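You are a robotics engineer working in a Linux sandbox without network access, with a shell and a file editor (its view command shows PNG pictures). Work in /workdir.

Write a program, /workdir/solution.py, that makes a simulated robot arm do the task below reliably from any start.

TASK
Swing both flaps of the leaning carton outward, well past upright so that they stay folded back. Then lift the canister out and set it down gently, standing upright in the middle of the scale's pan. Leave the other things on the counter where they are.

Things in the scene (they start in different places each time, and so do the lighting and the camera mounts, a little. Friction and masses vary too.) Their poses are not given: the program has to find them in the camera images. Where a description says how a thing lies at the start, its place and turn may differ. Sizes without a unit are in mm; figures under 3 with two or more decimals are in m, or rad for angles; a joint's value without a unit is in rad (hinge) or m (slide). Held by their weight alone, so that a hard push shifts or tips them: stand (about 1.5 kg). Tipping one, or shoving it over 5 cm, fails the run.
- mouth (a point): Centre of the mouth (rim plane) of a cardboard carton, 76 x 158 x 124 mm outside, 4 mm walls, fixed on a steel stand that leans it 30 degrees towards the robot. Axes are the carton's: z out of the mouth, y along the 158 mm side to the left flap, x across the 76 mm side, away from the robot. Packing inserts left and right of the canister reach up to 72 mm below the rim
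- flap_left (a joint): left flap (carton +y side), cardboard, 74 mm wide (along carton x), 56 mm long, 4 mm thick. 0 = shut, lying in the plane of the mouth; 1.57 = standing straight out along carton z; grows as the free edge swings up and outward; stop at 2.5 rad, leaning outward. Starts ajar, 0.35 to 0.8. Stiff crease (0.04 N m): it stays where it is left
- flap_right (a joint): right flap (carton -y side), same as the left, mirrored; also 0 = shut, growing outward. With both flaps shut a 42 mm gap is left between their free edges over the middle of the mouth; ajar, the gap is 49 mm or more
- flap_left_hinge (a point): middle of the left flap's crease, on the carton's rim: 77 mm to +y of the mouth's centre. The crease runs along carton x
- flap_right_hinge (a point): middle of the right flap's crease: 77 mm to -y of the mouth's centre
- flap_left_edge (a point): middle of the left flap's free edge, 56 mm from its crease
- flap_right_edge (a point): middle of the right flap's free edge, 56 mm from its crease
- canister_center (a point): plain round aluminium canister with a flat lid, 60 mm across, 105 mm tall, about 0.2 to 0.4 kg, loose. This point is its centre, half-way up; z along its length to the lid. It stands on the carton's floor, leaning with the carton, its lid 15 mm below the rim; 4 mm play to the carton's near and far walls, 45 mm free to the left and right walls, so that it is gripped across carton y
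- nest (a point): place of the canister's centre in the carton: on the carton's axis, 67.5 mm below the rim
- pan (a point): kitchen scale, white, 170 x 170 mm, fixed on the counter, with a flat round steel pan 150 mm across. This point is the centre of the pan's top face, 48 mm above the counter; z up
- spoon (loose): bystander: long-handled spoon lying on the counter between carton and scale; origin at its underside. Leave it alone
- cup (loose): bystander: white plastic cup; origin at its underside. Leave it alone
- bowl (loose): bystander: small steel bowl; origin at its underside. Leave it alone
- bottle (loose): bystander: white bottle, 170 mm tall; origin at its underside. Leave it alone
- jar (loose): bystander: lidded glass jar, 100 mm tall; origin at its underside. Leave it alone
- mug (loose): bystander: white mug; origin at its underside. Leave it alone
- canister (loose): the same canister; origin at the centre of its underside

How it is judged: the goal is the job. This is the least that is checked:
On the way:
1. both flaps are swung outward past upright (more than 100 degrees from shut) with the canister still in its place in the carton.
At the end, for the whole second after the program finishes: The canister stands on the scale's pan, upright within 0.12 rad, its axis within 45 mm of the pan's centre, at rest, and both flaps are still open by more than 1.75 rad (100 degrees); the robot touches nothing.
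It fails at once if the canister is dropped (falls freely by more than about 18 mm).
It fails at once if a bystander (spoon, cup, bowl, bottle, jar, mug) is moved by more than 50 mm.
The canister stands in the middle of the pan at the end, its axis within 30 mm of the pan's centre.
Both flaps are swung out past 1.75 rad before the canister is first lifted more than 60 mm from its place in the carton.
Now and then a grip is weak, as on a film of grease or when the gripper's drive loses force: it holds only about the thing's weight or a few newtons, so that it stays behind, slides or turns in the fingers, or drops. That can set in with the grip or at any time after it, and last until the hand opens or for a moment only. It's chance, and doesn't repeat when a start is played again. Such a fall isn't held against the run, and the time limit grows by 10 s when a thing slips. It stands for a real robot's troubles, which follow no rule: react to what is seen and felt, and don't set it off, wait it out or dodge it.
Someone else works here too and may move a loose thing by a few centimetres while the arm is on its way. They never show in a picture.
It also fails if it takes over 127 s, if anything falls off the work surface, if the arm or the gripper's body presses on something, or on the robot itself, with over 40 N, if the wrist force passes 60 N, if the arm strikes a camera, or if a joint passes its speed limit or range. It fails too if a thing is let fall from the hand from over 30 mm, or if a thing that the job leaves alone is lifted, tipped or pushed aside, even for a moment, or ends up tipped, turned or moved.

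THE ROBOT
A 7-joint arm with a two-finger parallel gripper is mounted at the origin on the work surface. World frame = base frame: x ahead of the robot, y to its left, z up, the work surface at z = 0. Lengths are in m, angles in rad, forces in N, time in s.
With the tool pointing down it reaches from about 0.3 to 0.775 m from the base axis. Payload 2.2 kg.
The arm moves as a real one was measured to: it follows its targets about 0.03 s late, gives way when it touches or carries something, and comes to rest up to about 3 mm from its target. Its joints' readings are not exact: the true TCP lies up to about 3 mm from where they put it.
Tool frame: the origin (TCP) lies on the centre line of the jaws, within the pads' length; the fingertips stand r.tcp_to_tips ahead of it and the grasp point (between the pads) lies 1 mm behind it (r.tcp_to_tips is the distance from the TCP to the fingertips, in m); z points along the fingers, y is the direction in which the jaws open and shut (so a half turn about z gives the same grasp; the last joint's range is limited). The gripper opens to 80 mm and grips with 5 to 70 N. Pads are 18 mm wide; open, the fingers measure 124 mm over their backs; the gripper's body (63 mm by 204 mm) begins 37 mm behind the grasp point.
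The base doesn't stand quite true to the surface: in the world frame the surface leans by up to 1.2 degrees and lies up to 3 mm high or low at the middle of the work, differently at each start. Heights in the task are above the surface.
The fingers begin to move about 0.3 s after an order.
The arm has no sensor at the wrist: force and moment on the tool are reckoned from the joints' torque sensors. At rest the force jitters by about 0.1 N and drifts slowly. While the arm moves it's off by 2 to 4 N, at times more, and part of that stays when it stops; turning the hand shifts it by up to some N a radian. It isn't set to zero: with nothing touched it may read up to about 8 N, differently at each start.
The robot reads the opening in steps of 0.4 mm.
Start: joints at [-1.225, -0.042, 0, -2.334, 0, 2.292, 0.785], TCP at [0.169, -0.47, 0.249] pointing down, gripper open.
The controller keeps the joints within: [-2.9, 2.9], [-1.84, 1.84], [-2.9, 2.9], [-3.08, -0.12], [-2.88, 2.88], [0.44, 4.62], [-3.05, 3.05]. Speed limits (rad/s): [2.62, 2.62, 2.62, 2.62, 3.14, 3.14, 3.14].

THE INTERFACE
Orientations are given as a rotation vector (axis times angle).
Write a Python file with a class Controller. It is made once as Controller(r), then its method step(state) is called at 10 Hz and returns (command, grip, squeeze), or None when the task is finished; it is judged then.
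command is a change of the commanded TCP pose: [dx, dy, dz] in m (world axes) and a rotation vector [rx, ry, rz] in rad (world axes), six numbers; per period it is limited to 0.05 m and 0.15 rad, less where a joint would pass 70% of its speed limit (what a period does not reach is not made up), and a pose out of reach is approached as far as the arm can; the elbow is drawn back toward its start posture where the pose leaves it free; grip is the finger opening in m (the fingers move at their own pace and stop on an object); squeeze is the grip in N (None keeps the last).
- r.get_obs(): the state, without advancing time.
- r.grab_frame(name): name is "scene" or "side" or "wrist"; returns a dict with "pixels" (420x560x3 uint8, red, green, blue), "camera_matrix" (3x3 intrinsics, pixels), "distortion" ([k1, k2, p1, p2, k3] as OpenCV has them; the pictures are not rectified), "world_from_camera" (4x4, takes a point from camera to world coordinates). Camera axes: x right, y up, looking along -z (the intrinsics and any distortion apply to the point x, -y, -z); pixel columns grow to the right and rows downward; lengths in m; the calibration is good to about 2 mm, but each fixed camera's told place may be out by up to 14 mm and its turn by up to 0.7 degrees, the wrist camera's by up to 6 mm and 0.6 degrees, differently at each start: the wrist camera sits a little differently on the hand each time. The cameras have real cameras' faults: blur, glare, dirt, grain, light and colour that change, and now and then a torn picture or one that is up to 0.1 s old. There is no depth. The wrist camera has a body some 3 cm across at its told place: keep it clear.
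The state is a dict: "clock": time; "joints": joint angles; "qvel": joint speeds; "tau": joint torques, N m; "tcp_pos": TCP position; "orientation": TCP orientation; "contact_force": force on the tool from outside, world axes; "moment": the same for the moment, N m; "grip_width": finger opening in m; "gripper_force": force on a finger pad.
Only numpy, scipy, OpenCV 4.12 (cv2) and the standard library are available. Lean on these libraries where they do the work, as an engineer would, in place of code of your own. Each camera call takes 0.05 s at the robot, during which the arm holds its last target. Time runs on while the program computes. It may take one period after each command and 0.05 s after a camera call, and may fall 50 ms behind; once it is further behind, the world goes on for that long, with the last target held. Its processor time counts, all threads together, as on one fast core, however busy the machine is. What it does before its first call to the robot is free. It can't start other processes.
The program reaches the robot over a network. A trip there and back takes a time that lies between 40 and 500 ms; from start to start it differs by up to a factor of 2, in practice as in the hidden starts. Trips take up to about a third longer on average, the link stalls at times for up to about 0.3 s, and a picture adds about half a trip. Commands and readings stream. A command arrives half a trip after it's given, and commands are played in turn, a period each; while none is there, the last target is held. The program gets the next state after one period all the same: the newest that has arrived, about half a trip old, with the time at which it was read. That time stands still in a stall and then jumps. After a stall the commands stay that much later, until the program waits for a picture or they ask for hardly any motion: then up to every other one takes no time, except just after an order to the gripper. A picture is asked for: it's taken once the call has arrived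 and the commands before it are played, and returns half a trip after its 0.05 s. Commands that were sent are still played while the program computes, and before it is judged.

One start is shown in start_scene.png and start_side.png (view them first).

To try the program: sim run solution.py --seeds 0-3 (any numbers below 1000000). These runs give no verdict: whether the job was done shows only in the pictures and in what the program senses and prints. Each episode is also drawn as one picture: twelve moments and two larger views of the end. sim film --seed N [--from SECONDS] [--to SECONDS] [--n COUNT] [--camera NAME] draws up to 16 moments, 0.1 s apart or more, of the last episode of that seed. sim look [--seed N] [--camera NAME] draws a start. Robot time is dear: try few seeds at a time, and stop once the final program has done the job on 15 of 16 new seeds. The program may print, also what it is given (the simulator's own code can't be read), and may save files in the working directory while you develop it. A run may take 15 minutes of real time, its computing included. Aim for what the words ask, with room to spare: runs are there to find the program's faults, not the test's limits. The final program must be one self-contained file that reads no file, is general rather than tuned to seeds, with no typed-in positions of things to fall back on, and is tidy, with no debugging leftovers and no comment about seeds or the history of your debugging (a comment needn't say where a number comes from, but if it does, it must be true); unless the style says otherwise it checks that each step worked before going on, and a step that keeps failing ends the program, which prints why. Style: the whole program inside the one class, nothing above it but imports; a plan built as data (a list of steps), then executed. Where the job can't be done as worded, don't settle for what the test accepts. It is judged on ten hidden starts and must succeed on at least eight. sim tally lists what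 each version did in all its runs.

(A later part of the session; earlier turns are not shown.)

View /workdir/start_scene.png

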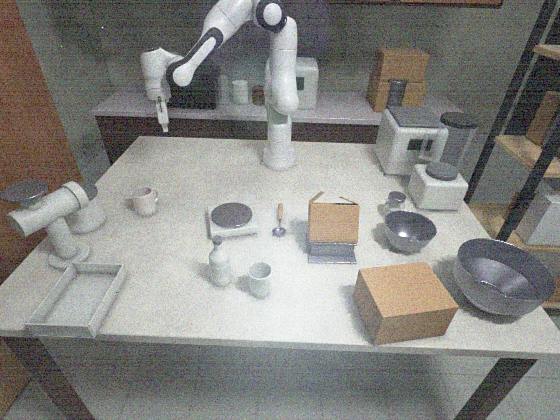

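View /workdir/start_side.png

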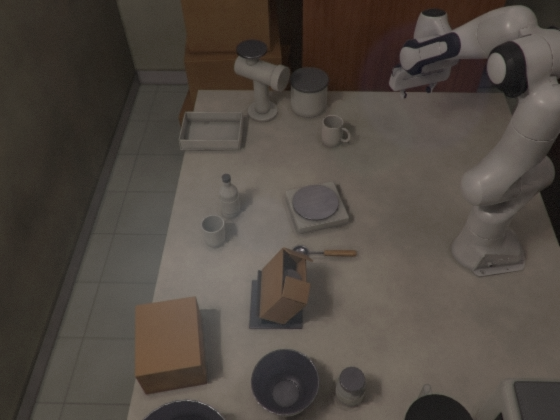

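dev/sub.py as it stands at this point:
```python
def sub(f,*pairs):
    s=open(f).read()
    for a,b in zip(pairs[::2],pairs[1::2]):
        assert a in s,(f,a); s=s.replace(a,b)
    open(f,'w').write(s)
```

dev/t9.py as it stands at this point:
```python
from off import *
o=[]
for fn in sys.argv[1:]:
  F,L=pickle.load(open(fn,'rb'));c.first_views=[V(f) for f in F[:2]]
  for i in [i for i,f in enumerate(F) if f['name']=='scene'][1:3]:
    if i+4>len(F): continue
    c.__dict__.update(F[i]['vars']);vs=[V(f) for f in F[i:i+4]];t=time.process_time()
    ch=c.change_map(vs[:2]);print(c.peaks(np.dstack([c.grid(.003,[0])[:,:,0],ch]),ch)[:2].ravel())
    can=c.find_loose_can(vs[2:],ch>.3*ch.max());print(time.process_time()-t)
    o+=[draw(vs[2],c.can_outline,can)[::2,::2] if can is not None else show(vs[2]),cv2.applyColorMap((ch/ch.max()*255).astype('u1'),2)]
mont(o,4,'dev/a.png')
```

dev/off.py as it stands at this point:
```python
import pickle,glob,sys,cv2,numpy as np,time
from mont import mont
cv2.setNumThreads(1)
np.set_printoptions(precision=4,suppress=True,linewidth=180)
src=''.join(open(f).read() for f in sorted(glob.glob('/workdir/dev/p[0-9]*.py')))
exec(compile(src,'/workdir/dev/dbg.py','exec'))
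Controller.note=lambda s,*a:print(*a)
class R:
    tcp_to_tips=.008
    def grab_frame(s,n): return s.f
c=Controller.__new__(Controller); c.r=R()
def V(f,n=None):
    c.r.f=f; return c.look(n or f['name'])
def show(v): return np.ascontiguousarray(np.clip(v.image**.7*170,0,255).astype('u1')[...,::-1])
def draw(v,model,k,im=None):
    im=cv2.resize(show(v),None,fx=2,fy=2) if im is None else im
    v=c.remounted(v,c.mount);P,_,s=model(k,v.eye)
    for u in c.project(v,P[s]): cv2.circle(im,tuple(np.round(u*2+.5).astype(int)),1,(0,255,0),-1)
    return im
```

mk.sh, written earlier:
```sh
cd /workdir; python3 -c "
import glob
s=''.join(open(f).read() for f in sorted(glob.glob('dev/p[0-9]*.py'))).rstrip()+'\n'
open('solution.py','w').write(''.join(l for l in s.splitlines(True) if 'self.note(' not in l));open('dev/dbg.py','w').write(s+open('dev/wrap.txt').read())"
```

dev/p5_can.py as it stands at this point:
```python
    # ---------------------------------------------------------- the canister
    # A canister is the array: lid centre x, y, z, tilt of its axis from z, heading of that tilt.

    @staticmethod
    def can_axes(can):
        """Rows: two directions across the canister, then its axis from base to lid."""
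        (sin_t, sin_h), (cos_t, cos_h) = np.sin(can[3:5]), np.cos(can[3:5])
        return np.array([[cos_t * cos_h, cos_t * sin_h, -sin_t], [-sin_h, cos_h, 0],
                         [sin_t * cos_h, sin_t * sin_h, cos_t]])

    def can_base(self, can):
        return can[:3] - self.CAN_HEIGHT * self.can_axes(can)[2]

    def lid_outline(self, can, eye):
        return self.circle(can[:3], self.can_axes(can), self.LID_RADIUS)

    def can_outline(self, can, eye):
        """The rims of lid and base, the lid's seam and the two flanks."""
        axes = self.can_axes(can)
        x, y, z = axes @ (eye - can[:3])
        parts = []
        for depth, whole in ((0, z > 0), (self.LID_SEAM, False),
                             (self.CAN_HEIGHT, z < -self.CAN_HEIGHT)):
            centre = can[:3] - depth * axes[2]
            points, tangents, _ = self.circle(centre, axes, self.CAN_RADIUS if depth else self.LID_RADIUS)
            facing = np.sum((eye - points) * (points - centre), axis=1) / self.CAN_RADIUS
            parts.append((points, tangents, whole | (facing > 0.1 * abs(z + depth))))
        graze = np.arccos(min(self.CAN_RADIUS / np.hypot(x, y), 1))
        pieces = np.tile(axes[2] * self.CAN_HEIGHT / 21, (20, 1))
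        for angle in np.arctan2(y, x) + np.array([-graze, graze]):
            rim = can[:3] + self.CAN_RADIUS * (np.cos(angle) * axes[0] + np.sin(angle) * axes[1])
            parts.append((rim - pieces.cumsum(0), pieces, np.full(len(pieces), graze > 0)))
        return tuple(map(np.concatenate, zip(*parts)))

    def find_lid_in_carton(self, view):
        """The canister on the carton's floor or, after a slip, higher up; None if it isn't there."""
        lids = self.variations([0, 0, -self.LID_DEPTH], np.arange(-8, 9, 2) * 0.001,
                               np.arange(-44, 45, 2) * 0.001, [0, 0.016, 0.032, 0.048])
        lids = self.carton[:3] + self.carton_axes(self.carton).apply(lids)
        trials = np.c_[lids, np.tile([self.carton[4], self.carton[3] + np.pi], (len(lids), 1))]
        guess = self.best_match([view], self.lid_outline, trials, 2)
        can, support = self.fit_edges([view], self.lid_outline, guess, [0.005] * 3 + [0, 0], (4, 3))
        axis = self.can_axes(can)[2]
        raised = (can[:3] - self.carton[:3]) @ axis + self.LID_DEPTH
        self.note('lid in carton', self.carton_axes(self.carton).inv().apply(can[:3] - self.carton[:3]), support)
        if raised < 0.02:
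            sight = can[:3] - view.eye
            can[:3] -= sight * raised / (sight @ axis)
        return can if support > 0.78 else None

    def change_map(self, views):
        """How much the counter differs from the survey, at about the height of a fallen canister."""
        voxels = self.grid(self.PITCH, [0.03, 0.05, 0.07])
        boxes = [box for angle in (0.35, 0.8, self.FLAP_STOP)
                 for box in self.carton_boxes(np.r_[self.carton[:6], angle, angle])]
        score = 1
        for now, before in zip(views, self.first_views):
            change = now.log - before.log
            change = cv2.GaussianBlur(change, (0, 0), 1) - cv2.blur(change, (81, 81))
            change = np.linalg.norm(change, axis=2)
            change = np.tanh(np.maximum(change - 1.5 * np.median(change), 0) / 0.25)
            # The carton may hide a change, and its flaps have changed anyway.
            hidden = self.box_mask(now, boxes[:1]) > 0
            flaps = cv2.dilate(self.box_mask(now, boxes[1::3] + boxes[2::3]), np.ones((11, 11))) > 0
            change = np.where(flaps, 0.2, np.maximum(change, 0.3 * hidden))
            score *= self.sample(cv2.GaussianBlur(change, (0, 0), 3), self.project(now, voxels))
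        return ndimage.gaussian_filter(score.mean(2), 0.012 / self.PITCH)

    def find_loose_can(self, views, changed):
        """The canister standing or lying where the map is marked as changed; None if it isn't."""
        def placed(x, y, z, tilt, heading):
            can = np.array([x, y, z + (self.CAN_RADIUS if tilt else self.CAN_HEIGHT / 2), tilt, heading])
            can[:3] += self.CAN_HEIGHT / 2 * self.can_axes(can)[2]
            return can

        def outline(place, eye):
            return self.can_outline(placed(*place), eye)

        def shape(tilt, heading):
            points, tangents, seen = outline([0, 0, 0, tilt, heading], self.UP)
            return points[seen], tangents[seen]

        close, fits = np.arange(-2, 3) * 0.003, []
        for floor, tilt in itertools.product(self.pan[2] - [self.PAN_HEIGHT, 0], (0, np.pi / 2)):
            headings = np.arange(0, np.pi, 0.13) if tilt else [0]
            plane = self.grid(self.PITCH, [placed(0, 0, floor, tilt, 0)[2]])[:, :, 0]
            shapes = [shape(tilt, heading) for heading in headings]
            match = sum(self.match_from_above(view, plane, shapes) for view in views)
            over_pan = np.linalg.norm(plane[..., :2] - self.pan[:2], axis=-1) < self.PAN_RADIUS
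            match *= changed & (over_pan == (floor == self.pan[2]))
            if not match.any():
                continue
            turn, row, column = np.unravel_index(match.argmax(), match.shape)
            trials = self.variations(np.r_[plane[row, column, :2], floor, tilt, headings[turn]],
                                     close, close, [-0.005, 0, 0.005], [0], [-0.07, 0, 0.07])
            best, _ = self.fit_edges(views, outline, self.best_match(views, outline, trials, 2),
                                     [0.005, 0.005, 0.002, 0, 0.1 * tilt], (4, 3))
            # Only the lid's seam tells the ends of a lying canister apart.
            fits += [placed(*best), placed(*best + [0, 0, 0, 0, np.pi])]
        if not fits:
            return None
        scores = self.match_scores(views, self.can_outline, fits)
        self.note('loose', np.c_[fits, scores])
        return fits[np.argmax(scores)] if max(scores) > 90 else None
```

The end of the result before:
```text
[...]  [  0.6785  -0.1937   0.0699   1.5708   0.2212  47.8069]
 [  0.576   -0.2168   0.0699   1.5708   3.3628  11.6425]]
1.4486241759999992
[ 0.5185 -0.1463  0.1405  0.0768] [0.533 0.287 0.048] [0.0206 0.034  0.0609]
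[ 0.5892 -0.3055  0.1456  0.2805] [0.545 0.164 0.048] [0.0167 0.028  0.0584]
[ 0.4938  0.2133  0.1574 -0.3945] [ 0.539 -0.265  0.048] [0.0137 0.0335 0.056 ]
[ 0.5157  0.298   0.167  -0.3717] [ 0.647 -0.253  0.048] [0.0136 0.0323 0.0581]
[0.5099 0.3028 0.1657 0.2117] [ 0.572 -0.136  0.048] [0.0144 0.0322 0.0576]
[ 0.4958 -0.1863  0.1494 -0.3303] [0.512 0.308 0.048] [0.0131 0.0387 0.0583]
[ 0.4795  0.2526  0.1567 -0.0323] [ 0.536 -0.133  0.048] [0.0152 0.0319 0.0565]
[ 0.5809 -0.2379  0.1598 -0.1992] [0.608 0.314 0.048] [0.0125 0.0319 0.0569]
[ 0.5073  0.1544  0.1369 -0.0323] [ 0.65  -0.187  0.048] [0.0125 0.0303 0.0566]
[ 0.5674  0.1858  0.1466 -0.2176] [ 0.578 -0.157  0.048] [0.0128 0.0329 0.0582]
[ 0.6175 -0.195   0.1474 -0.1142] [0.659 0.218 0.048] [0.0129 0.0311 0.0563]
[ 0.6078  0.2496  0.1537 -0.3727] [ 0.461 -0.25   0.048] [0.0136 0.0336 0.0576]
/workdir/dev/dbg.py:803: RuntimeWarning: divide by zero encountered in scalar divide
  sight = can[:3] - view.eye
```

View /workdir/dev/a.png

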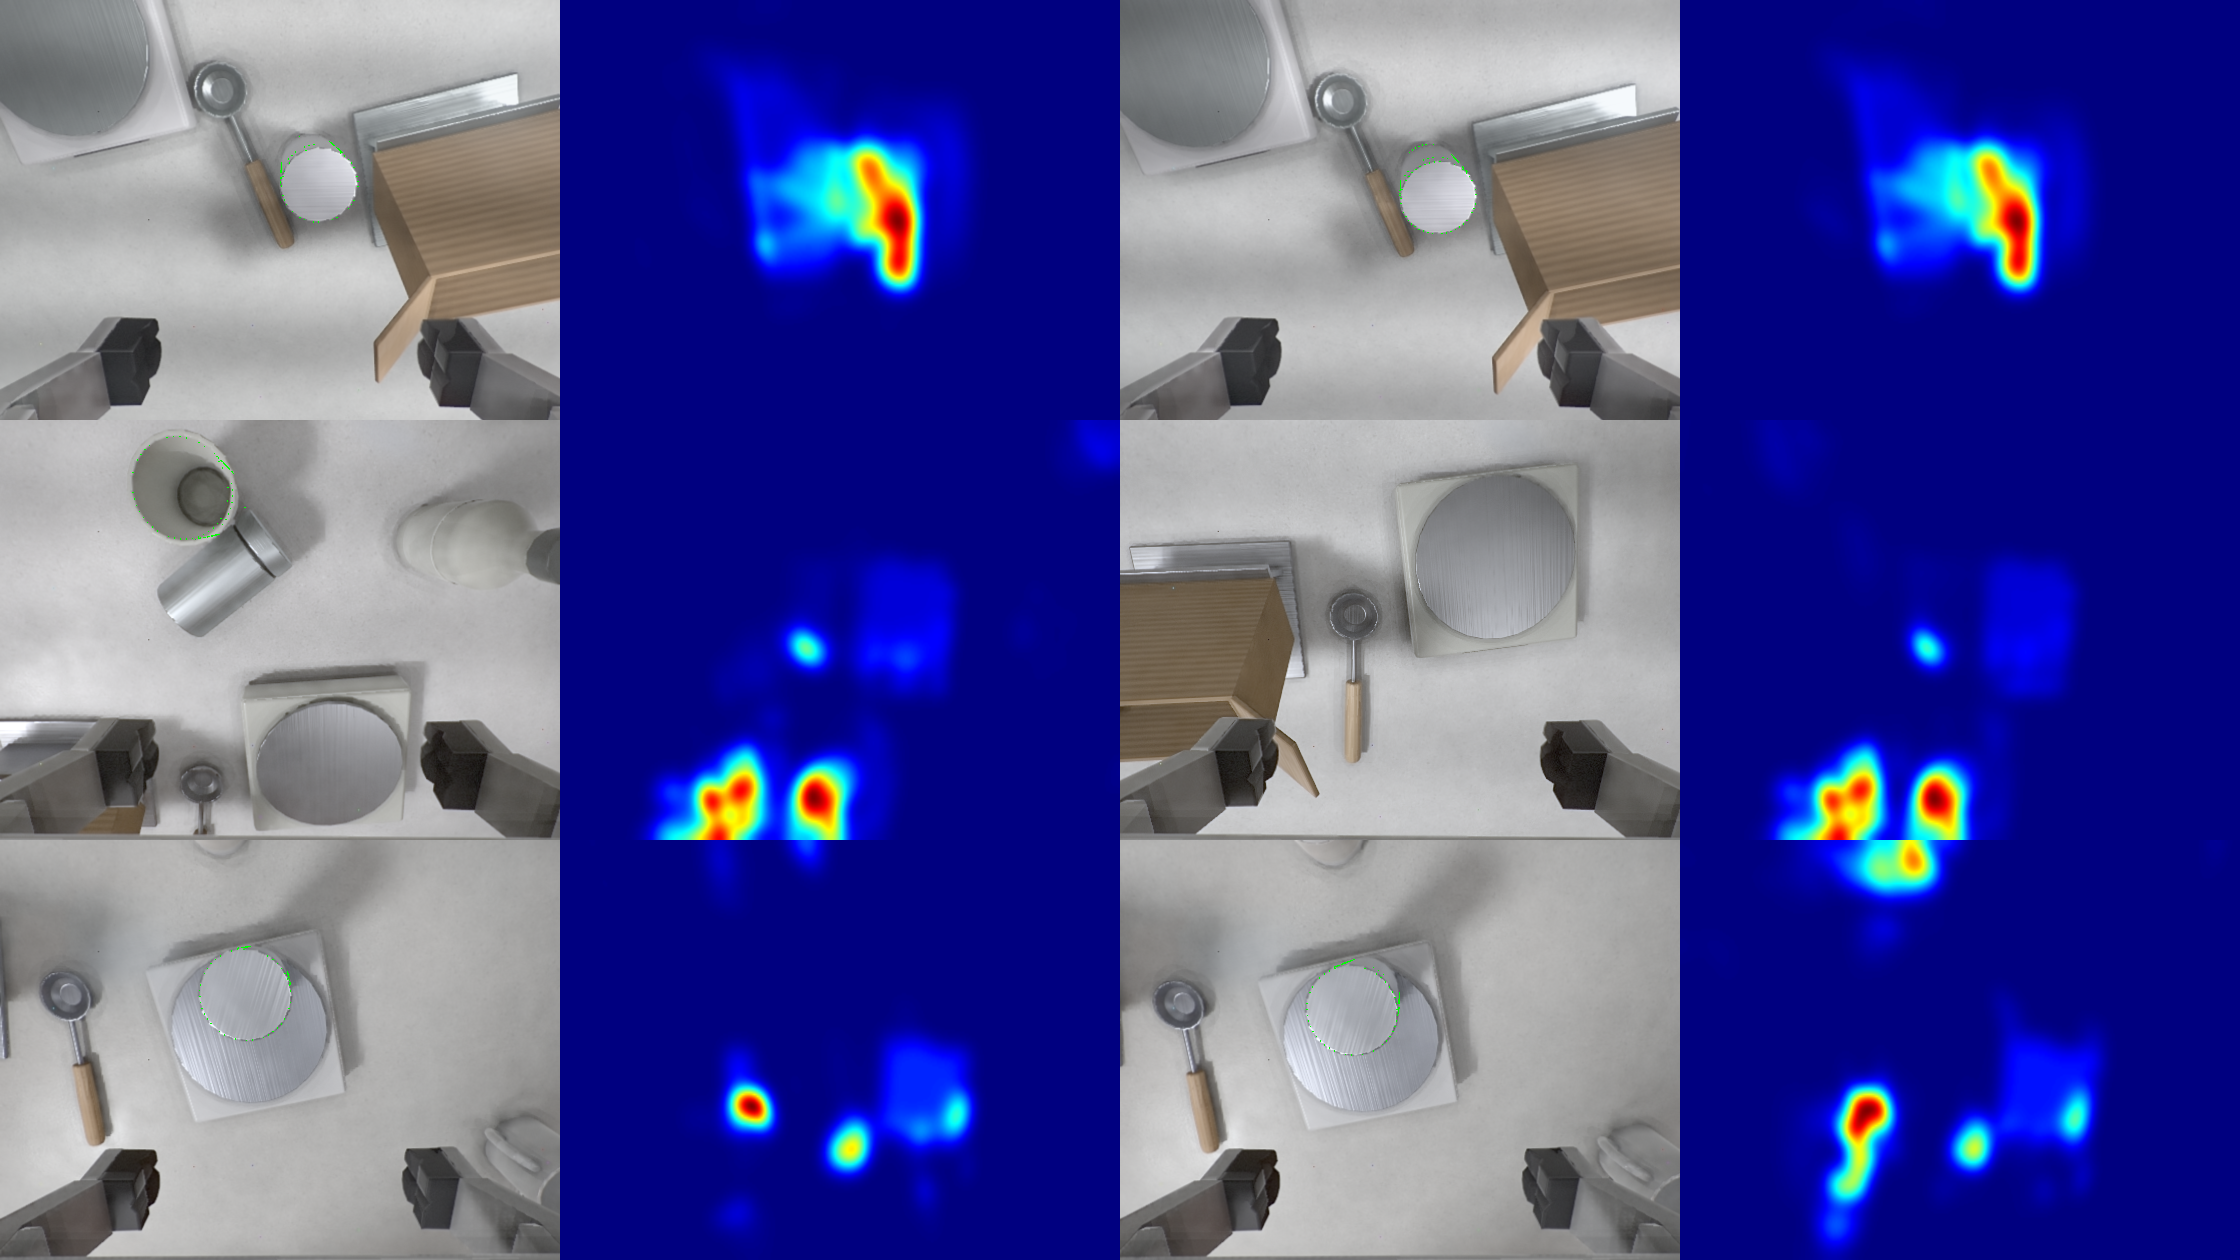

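```bash
cd /workdir; python3 - <<'E'
import sys;sys.path.insert(0,'dev')
from sub import sub
s=open('dev/p5_can.py').read()
s=s[:s.index("        close, fits = np.arange(-2, 3) * 0.003")]+'''        def candidates():
            for on_pan, tilt in itertools.product((False, True), (0, np.pi / 2)):
                floor = self.pan[2] if on_pan else 0
                headings = np.arange(0, np.pi, 0.13) if tilt else np.zeros(1)
                plane = self.grid(self.PITCH, [placed(0, 0, floor, tilt, 0)[2]])[:, :, 0]
                over_pan = np.linalg.norm(plane[..., :2] - self.pan[:2], axis=-1) < self.PAN_RADIUS
                allowed = changed & (over_pan == on_pan)
                if allowed.any():
                    shapes = [shape(tilt, heading) for heading in headings]
                    match = np.prod([self.match_from_above(v, plane, shapes) for v in views], axis=0)
                    places = np.dstack([plane[..., :2], headings[match.argmax(0)]])
                    for x, y, heading in self.peaks(places, match.max(0) * allowed)[:1 if on_pan else 3]:
                        yield np.array([x, y, floor, tilt, heading])

        close, fits = np.array([-1, 0, 1]), []
        for place in candidates():
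            trials = self.variations(place, 0.004 * close, 0.004 * close, 0.006 * close, [0],
                                     0.05 * place[3] * close)
            best, _ = self.fit_edges(views, outline, self.best_match(views, outline, trials, 2),
                                     [0.005, 0.005, 0.003, 0, 0.1 * place[3]], (5, 3))
            # Only the lid's seam tells the ends of a lying canister apart.
            fits += [placed(*best), placed(*best + [0, 0, 0, 0, np.pi])]
        scores = np.min([self.match_scores([view], self.can_outline, fits) for view in views], axis=0)
        self.note('loose', np.c_[fits, scores][np.argsort(-scores)[:4]])
        return fits[np.argmax(scores)] if max(scores) > 80 else None
'''
s=s.replace("np.arccos(min(self.CAN_RADIUS / np.hypot(x, y), 1))","np.arccos(self.CAN_RADIUS / max(np.hypot(x, y), self.CAN_RADIUS))")
open('dev/p5_can.py','w').write(s)
E
sh dev/mk.sh; python3 dev/t9.py data/r_2198bd.pkl data/r_392e79.pkl data/run_1799216430616.pkl
cd dev; python3 -c "
from off import *
F,L=pickle.load(open('../data/run_1799216430616.pkl','rb'))
S=[f for f in F if f['name']=='side'];C=[f for f in F if f['name']=='scene']
mont([cv2.resize(show(V(f))[130:330,150:400],None,fx=3,fy=3) for f in S[:2]+C[:2]],2,'b.png')"
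```

View /workdir/dev/b.png

```text
[ 0.542   0.113   0.      0.8014  0.578  -0.145   0.      0.2476]
loose [[  0.5064   0.0381   0.106    0.       0.     190.6744]
 [  0.5064   0.0381   0.106    0.       3.1416 190.6744]
 [  0.5456   0.0358   0.0375   1.5708   0.1613  31.2576]
 [  0.4454  -0.1006   0.0356   1.5708   3.4254  23.9811]]
0.937556351
[0.542  0.11   0.     0.7704 0.464  0.059  0.     0.5862]
loose [[  0.5058   0.0386   0.1046   0.       3.1416 190.1511]
 [  0.5058   0.0386   0.1046   0.       0.     190.1511]
 [  0.447    0.0795   0.0202   1.5708   2.0723  58.1241]
 [  0.4429  -0.0914   0.0327   1.5708   3.3087  40.0628]]
0.903544398
[ 0.785  -0.052   0.      0.6808  0.773  -0.196   0.      0.6005]
loose [[ 0.8448 -0.0289  0.1137  0.      0.     62.8923]
 [ 0.8448 -0.0289  0.1137  0.      3.1416 62.8923]
 [ 0.883  -0.0276  0.0248  1.5708  0.1353 51.5894]
 [ 0.8053 -0.1099  0.0252  1.5708  4.0593 49.0546]]
1.50655853
[ 0.785  -0.052   0.      0.694   0.848  -0.238   0.      0.6223]
loose [[ 0.5413 -0.0631  0.0987  0.      3.1416 14.4799]
 [ 0.5413 -0.0631  0.0987  0.      0.     14.4799]
 [ 0.4953 -0.0399  0.0296  1.5708  2.5916 13.3035]
 [ 0.6591 -0.167   0.0201  1.5708  2.9063 10.3055]]
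1.48472123
[ 0.611  -0.175   0.      0.3651  0.677   0.023   0.      0.235 ]
loose [[  0.6256  -0.183    0.1461   0.       0.     161.1381]
 [  0.6256  -0.183    0.1461   0.       3.1416 161.1381]
 [  0.6771  -0.1882   0.0771   1.5708   0.2851  12.7665]
 [  0.637    0.205    0.099    0.       3.1416   0.    ]]
1.414372524
[ 0.617  -0.184   0.      0.415   0.23   -0.094   0.      0.3118]
loose [[  0.6253  -0.1831   0.1456   0.       0.     153.3938]
 [  0.6253  -0.1831   0.1456   0.       3.1416 153.3938]
 [  0.6815  -0.2084   0.029    1.5708   0.175   49.6294]
 [  0.6785  -0.194    0.068    1.5708   0.2236  32.592 ]]
1.4555624490000003
```

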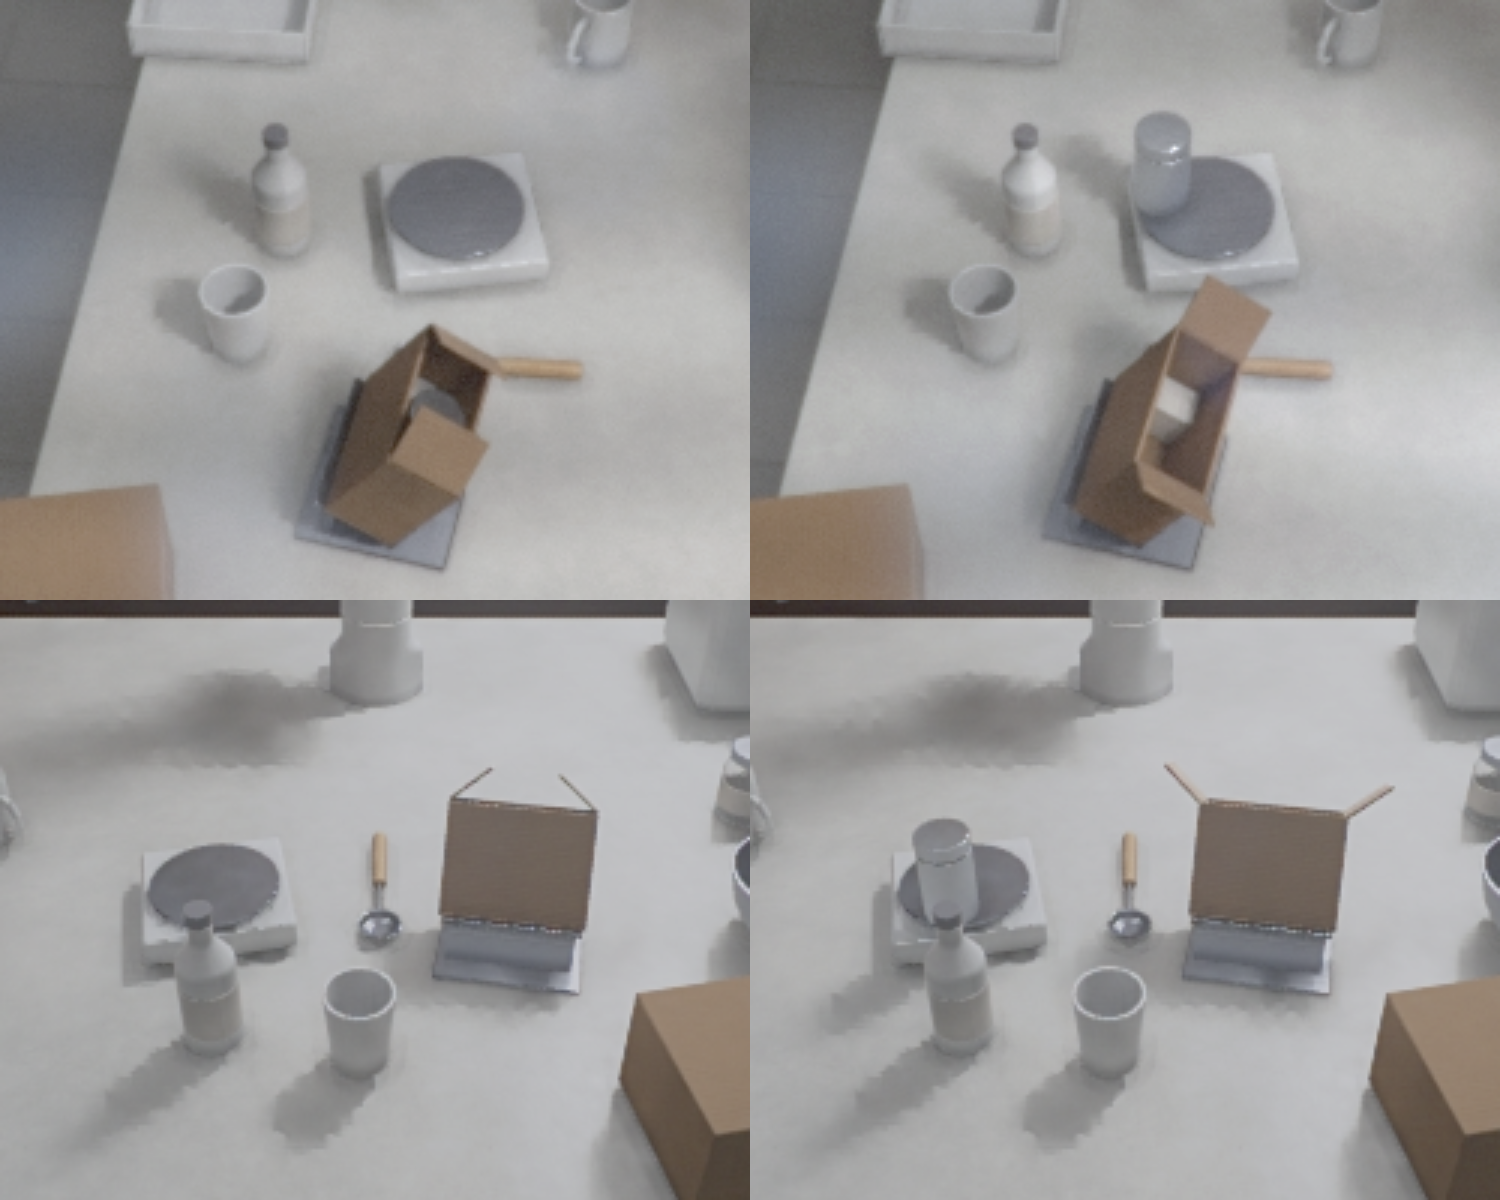

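```bash
cd /workdir; cat > dev/t10.py <<'E'
from off import *
F,L=pickle.load(open('data/r_392e79.pkl','rb'));c.first_views=[V(f) for f in F[:2]]
i=[i for i,f in enumerate(F) if f['name']=='scene'][1]
c.__dict__.update(F[i]['vars']);vs=[V(f) for f in F[i:i+4]]
ch=c.change_map(vs[:2]);fe=c.fit_edges;o=[]
def f(v,m,g,*a):
    r=fe(v,m,g,*a);print(g,r);return r
c.fit_edges=f
ma=c.match_from_above
def g(*a):
    r=ma(*a);o.append(cv2.applyColorMap((r.max(0)*255).astype('u1'),2));return r
c.match_from_above=g
c.find_loose_can(vs[2:],ch>.3*ch.max())
h=2.3638+np.pi;can=np.array([.7825+.0525*np.cos(h),-.0385+.0525*np.sin(h),.03,np.pi/2,h])
print([c.match_scores([v],c.can_outline,[can]) for v in vs[2:]],[ (f['st']['qvel'],f['st']['tcp_pos']) for f in F[i+2:i+4]])
mont([draw(v,c.can_outline,can)[:500,:900] for v in vs[2:]]+o[2:4],2,'dev/a.png')
E
python3 dev/t10.py
```

View /workdir/dev/a.png

```text
[ 0.845 -0.028  0.006  0.     0.   ] (array([ 0.8448, -0.0289,  0.0087,  0.    ,  0.    ]), np.float64(0.2916666666666667))
[ 0.836 -0.184  0.     0.     0.   ] (array([ 0.8372, -0.1832, -0.001 ,  0.    ,  0.    ]), np.float64(0.11320754716981132))
[ 0.753 -0.072  0.006  0.     0.   ] (array([ 0.7539, -0.0726,  0.0093,  0.    ,  0.    ]), np.float64(0.1810344827586207))
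[ 0.735  -0.179   0.006   1.5708  3.0415] (array([ 0.7345, -0.1777,  0.0067,  1.5708,  3.0185]), np.float64(0.20149253731343283))
[ 0.837  -0.069  -0.006   1.5708  0.91  ] (array([ 0.8372, -0.0682, -0.0048,  1.5708,  0.9177]), np.float64(0.3302752293577982))
[ 0.832  -0.032  -0.006   1.5708  0.13  ] (array([ 0.831 , -0.0347, -0.0052,  1.5708,  0.1353]), np.float64(0.25471698113207547))
[ 0.567  -0.072   0.0481  0.      0.    ] (array([ 0.5676, -0.0714,  0.0482,  0.    ,  0.    ]), np.float64(0.17647058823529413))
[ 0.566  -0.072   0.0481  1.5708  0.91  ] (array([ 0.5626, -0.0716,  0.046 ,  1.5708,  0.8951]), np.float64(0.2962962962962963))
loose [[ 0.8448 -0.0289  0.1137  0.      0.     62.8923]
 [ 0.8448 -0.0289  0.1137  0.      3.1416 62.8923]
 [ 0.883  -0.0276  0.0248  1.5708  0.1353 51.5894]
 [ 0.8053 -0.1099  0.0252  1.5708  4.0593 49.0546]]
[array([200.9146]), array([129.1997])] [(array([-0.0013,  0.0004, -0.0078, -0.0007, -0.0007,  0.0009,  0.0009]), array([ 0.7661, -0.0919,  0.2547])), (array([-0.0174, -0.0009, -0.0329,  0.0005, -0.0022,  0.0004,  0.0017]), array([ 0.7659, -0.0094,  0.2553]))]
```

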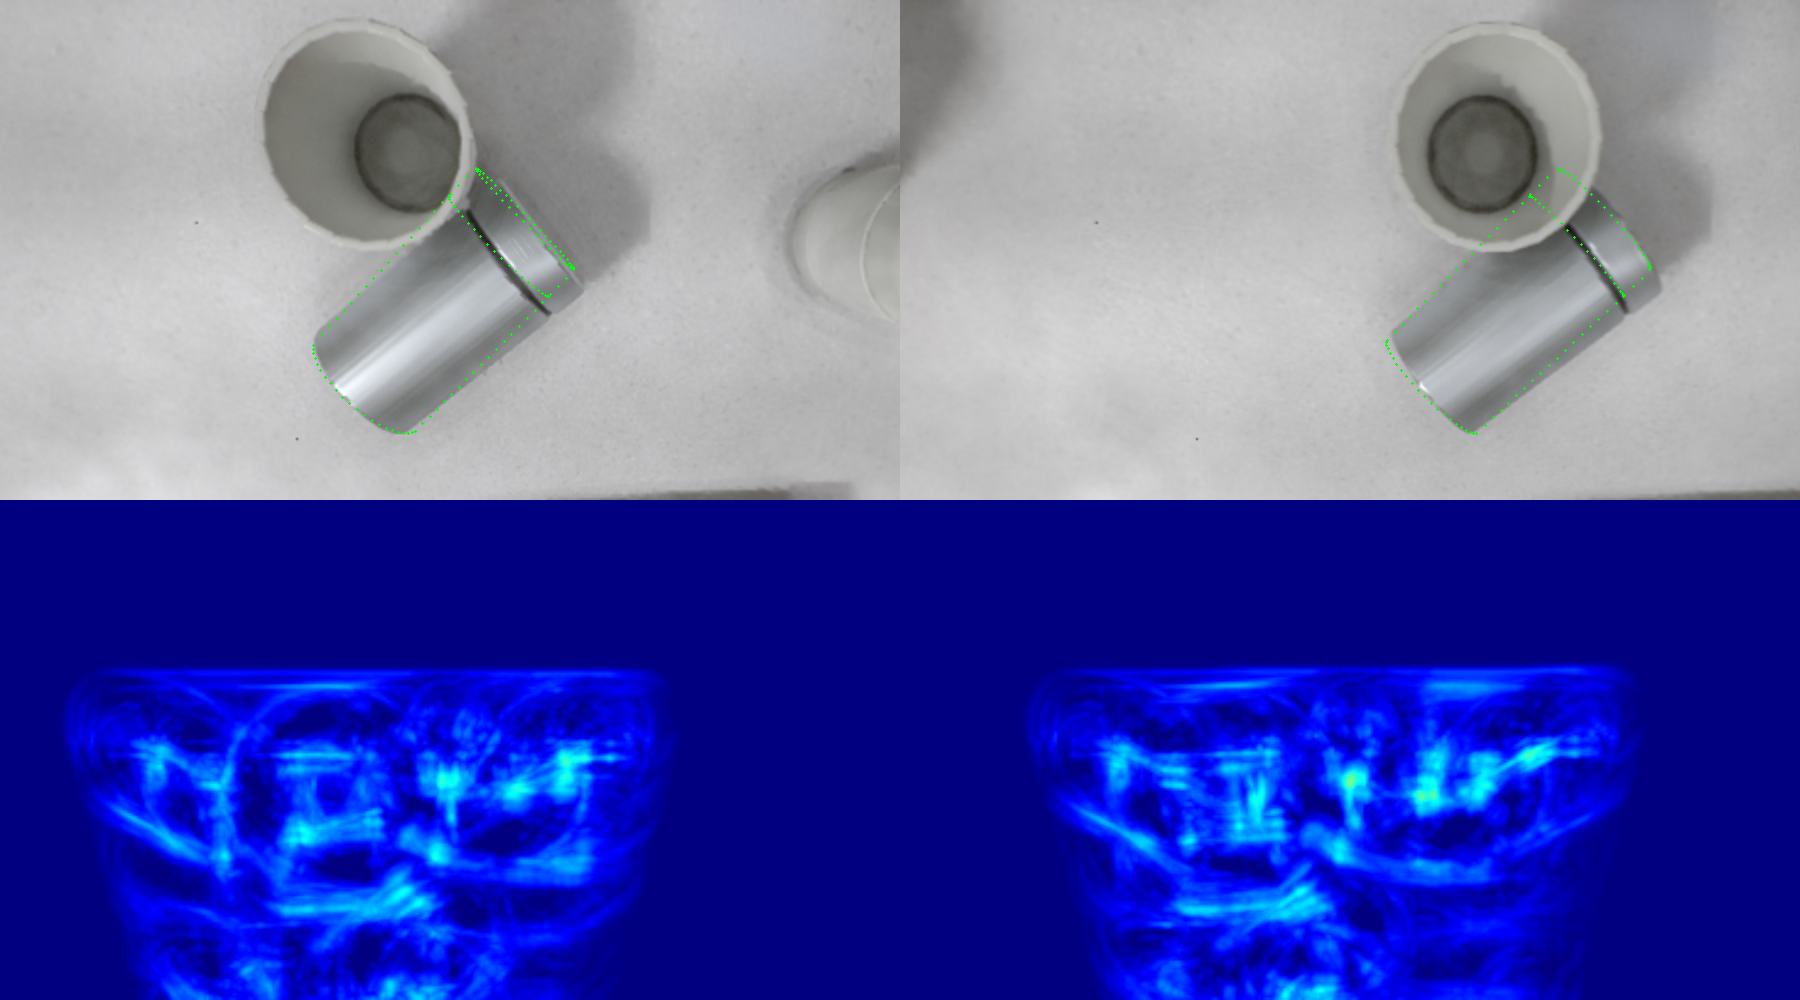

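```bash
cd /workdir; python3 - <<'E'
import sys;sys.path.insert(0,'dev')
from sub import sub
sub('dev/p5_can.py',"""            points, tangents, seen = outline([0, 0, 0, tilt, heading], self.UP)
            return points[seen], tangents[seen]
""","""            \"\"\"From above, a circle or a patch of lengthwise highlights between two ends.\"\"\"
            if not tilt:
                return self.circle(0, np.eye(3), self.LID_RADIUS)[:2]
            _, across, along = self.can_axes(placed(0, 0, 0, tilt, heading))
            halves = np.array([along * self.CAN_HEIGHT / 2, across * self.CAN_RADIUS])
            patch = self.variations(0, np.linspace(-0.8, 0.8, 12), np.linspace(-1, 1, 9))
            ends = self.variations(0, [-1.05, 1.05], np.linspace(-1, 1, 27))
            return np.vstack([patch, ends]) @ halves, np.repeat([along, across], [len(patch), len(ends)], 0)
""","0.004 * close, 0.004 * close, 0.006 * close, [0],\n                                     0.05 * place[3] * close)","0.003 * close, 0.003 * close, [-0.006, 0, 0.006], [0],\n                                     0.06 * close if place[3] else [0])","np.array([-1, 0, 1]), []","np.arange(-2, 3), []")
E
sh dev/mk.sh; python3 dev/t9.py data/r_2198bd.pkl data/r_392e79.pkl data/run_1799216430616.pkl; sim run dev/dbg.py --seeds 18-23
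```

```text
[ 0.542   0.113   0.      0.8014  0.578  -0.145   0.      0.2476]
loose [[  0.5064   0.0381   0.106    0.       0.     190.6744]
 [  0.5064   0.0381   0.106    0.       3.1416 190.6744]
 [  0.4329   0.0512   0.0203   1.5708   3.4257  60.7987]
 [  0.5337   0.0806   0.0203   1.5708   0.2841  55.5697]]
1.2248189419999997
[0.542  0.11   0.     0.7704 0.464  0.059  0.     0.5862]
loose [[  0.5058   0.0386   0.1046   0.       3.1416 190.1511]
 [  0.5058   0.0386   0.1046   0.       0.     190.1511]
 [  0.5247  -0.1285   0.0351   1.5708   4.9552  58.2939]
 [  0.4995  -0.0266   0.0351   1.5708   1.8136  50.3479]]
1.205788263
[ 0.785  -0.052   0.      0.6808  0.773  -0.196   0.      0.6005]
loose [[  0.7374   0.0118   0.0317   1.5708   2.247  141.6649]
 [  0.8031  -0.0701   0.0317   1.5708   5.3886 103.8363]
 [  0.8448  -0.0289   0.1137   0.       0.      62.8923]
 [  0.8448  -0.0289   0.1137   0.       3.1416  62.8923]]
1.9188346360000001
[ 0.785  -0.052   0.      0.694   0.848  -0.238   0.      0.6223]
loose [[ 0.5456 -0.0586  0.1098  0.      0.     17.1161]
 [ 0.5456 -0.0586  0.1098  0.      3.1416 17.1161]
 [ 0.7802 -0.1725  0.023   1.5708 -0.0163 13.5136]
 [ 0.5029 -0.0519  0.0232  1.5708  2.7203  9.9373]]
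1.912324764
[ 0.611  -0.175   0.      0.3651  0.677   0.023   0.      0.235 ]
loose [[  0.6256  -0.183    0.1461   0.       0.     161.1381]
 [  0.6256  -0.183    0.1461   0.       3.1416 161.1381]
 [  0.5604  -0.2274   0.0808   1.5708   3.3514  17.5599]
 [  0.6631  -0.2056   0.0808   1.5708   0.2098  17.192 ]]
1.9028703509999998
[ 0.617  -0.184   0.      0.415   0.23   -0.094   0.      0.3118]
loose [[  0.6253  -0.1831   0.1455   0.       0.     153.6565]
 [  0.6253  -0.1831   0.1455   0.       3.1416 153.6565]
 [  0.6688  -0.227    0.0228   1.5708   0.2308  43.4667]
 [  0.6655  -0.2096   0.0729   1.5708   0.2103  42.6363]]
1.896147839000001
seed 18: ran (39.5 s, 0.17 s of it while the program computed)
  peaks (forces smoothed over 0.04 s; joint_speed as a share of its limit): {'wrist_N': 5.45, 'joint_speed': 0.46}
  printed:
    data/r_0c0aca.pkl
    5.4 pan [0.5219 0.097  0.0489] 0.9375
    12.6 s: 'measure carton' failed: no carton in the wrist picture
    21.1 s: 'measure carton' failed: no carton in the wrist picture
    29.6 s: 'measure carton' failed: no carton in the wrist picture
    38.0 s: 'measure carton' failed: no carton in the wrist picture
    Giving up: 'measure carton' failed 4 times.
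seed 19: ran (56.41 s, 2.23 s of it while the program computed)
  peaks (forces smoothed over 0.04 s; joint_speed as a share of its limit): {'wrist_N': 12.06, 'joint_speed': 0.54}
  printed:
    data/r_dc077e.pkl
    5.7 pan [0.5998 0.143  0.0563] 0.7708
    12.8 carton [ 0.5703 -0.1744  0.1535 -0.2683  0.5302  0.012   0.6649  0.757 ] 0.8409 [ 0.0028 -0.0006 -0.0002 -0.0007 -0.0011 -0.0049]
    18.6 lid True -0.0056
    31.6 flaps [2.464  2.5029] 0.8929 [ 0.0027 -0.      0.0008]
    33.2 lid in carton [-0.0008 -0.0007 -0.016 ] 1.0
    38.7 grip 0.0593 59.9969
    39.7 hold [ 0.     -0.0001 -0.008  -3.1416  0.    ] [-0.0019  0.0006 -0.0084 -3.1584  0.    ] [-0.0019  0.0006 -0.0084 -3.1584  0.    ] 349.365 349.365
    41.7 hold [-0.0019  0.0006 -0.0084 -3.1584  0.    ] [-0.0016  0.0005 -0.0085 -3.1493  0.    ] [-0.0016  0.0005 -0.0085 -3.1493  0.    ] 520.0267 520.0267
    47.1 hold [-0.0016  0.0005 -0.0085 -3.1493  0.    ] [-0.0016  0.0004 -0.0085 -3.1396  0.    ] [-0.0016  0.0004 -0.0085 -3.1396  0.    ] 481.3243 481.3243
    51.6 down [ 0.      0.     -0.0067]
    54.9 final [ 0.0011 -0.0001 -0.0087] 1.0
    54.9 s: the canister stands in the middle of the pan.
seed 20: ran (58.91 s, 2.33 s of it while the program computed)
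  peaks (forces smoothed over 0.04 s; joint_speed as a share of its limit): {'wrist_N': 9.75, 'joint_speed': 0.73}
  printed:
    data/r_ba8cc2.pkl
    5.4 pan [0.5368 0.2115 0.0465] 0.9583
    12.8 carton [ 0.4801 -0.3067  0.1604 -0.3824  0.5296 -0.0126  0.4289  0.4588] 0.8396 [ 0.      0.0004  0.0002  0.0029 -0.0013  0.003 ]
    19.4 lid True -0.006
    33.4 flaps [2.4289 2.5005] 0.8357 [0.0011 0.0002 0.0021]
    35.0 lid in carton [-0.0029 -0.0008 -0.0166] 1.0
    40.4 grip 0.0593 59.9984
    41.3 hold [-0.      0.0001 -0.008   3.1416  0.    ] [-0.0004  0.0007 -0.0112  3.1414  0.    ] [-0.0004  0.0007 -0.0112  3.1414  0.    ] 432.4376 432.4376
    43.3 hold [-0.0004  0.0007 -0.0112  3.1414  0.    ] [-0.0004  0.0007 -0.0111  3.1359  0.    ] [-0.0004  0.0007 -0.0111  3.1359  0.    ] 535.0182 535.0182
    50.6 hold [-0.0004  0.0007 -0.0111  3.1359  0.    ] [-0.001   0.0004 -0.0104  3.1457  0.    ] [-0.001   0.0004 -0.0104  3.1457  0.    ] 563.6403 563.6403
    54.0 down [0.     0.     0.0011]
    57.4 final [-0.0009  0.0017 -0.0038] 1.0
    57.4 s: the canister stands in the middle of the pan.
seed 21: ran (57.33 s, 2.27 s of it while the program computed)
  peaks (forces smoothed over 0.04 s; joint_speed as a share of its limit): {'wrist_N': 16.38, 'joint_speed': 0.57}
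  printed:
    data/r_586fcd.pkl
    4.6 pan [ 0.5617 -0.1304  0.0566] 0.9167
    12.3 carton [ 0.5808  0.183   0.1556 -0.0217  0.5064 -0.018   0.5136  0.7615] 0.8276 [-0.0003  0.0036  0.0011  0.0046 -0.0032 -0.004 ]
    18.4 lid True -0.0062
    31.5 flaps [2.4976 2.4845] 0.8929 [0.0029 0.0015 0.0014]
    33.1 lid in carton [-0.0008  0.0021 -0.0166] 0.9583
    38.8 grip 0.0593 60.0004
    39.9 hold [ 0.      0.0001 -0.008   3.1416  0.    ] [-0.0016 -0.0003 -0.0089  3.1276  0.    ] [-0.0016 -0.0003 -0.0089  3.1276  0.    ] 382.5809 382.5809
    42.0 hold [-0.0016 -0.0003 -0.0089  3.1276  0.    ] [-0.0014 -0.0003 -0.0089  3.1344  0.    ] [-0.0014 -0.0003 -0.0089  3.1349  0.    ] 485.9911 485.2286
    47.6 hold [-0.0014 -0.0003 -0.0089  3.1344  0.    ] [-0.002  -0.0002 -0.0086  3.1441  0.    ] [-0.002  -0.0002 -0.0086  3.1441  0.    ] 381.7512 381.7512
    52.0 down [ 0.      0.     -0.0044]
    55.8 final [ 0.0032  0.0002 -0.0074] 1.0
    55.8 s: the canister stands in the middle of the pan.
seed 22: ran (59.52 s, 2.22 s of it while the program computed)
  peaks (forces smoothed over 0.04 s; joint_speed as a share of its limit): {'wrist_N': 14.99, 'joint_speed': 0.43}
  printed:
    data/r_0453c7.pkl
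    6.0 pan [0.5216 0.2189 0.0496] 0.8333
    13.4 carton [ 0.6507 -0.1386  0.1515  0.1774  0.5171 -0.0137  0.5607  0.4807] 0.8342 [-0.0015 -0.0004 -0.0002  0.0049 -0.0002  0.0025]
    19.1 lid True -0.0022
    33.1 flaps [2.53   2.4384] 0.8929 [ 0.0029 -0.0009 -0.0018]
    34.8 lid in carton [-0.0007 -0.0002 -0.0181] 0.9792
    40.4 grip 0.0593 59.9885
    41.5 hold [ 0.      0.0001 -0.008  -3.1416  0.    ] [-0.0019 -0.0001 -0.0062 -3.1488  0.    ] [-0.0019 -0.0001 -0.0062 -3.1488  0.    ] 331.6175 331.6175
    43.8 hold [-0.0019 -0.0001 -0.0062 -3.1488  0.    ] [-0.0015 -0.0004 -0.0063 -3.1489  0.    ] [-0.0015 -0.0004 -0.0062 -3.1431  0.    ] 495.6611 509.8293
    49.7 hold [-0.0015 -0.0004 -0.0063 -3.1489  0.    ] [-0.0022 -0.0003 -0.0059 -3.1375  0.    ] [-0.002  -0.0003 -0.0059 -3.1394  0.    ] 414.5487 386.7483
    54.2 down [ 0.      0.     -0.0061]
    57.9 final [ 0.0024  0.0029 -0.0087] 1.0
    57.9 s: the canister stands in the middle of the pan.
seed 23: ran (55.13 s, 2.27 s of it while the program computed)
  peaks (forces smoothed over 0.04 s; joint_speed as a share of its limit): {'wrist_N': 15.27, 'joint_speed': 0.63}
  printed:
    data/r_219a3d.pkl
    4.2 pan [ 0.5753 -0.1922  0.0588] 1.0
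    11.6 carton [ 0.5244  0.1324  0.1589 -0.3982  0.5281 -0.0146  0.5917  0.5272] 0.883 [-0.0008 -0.     -0.0001  0.0056 -0.0023 -0.0035]
    17.8 lid True -0.0085
    31.5 flaps [2.4906 2.5129] 0.8 [0.0019 0.0018 0.0044]
    33.0 lid in carton [-0.0016  0.0017 -0.0114] 1.0
    38.3 grip 0.0593 59.9946
    39.3 hold [-0.      0.0001 -0.008  -3.1416  0.    ] [ 0.0002  0.0002 -0.0129 -3.1446  0.    ] [ 0.      0.0002 -0.0129 -3.1842  0.    ] 321.2417 310.2917
    41.3 hold [ 0.0002  0.0002 -0.0129 -3.1446  0.    ] [ 0.0004  0.0001 -0.0128 -3.1552  0.    ] [ 0.0004  0.0001 -0.0128 -3.1552  0.    ] 443.2652 443.2652
    46.7 hold [ 0.0004  0.0001 -0.0128 -3.1552  0.    ] [-0.0001 -0.0001 -0.0148 -3.146   0.    ] [-0.0001 -0.0001 -0.0148 -3.146   0.    ] 355.4053 355.4053
    50.2 down [0.     0.     0.0012]
    53.6 final [ 0.0011  0.0001 -0.0046] 1.0
    53.6 s: the canister stands in the middle of the pan.
seed 18 drawn, picture: /workdir/pics/film_37_18.png
seed 19 drawn, picture: /workdir/pics/film_37_19.png
seed 20 drawn, picture: /workdir/pics/film_37_20.png
seed 21 drawn, picture: /workdir/pics/film_37_21.png
seed 22 drawn, picture: /workdir/pics/film_37_22.png
seed 23 drawn, picture: /workdir/pics/film_37_23.png
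6 run
```

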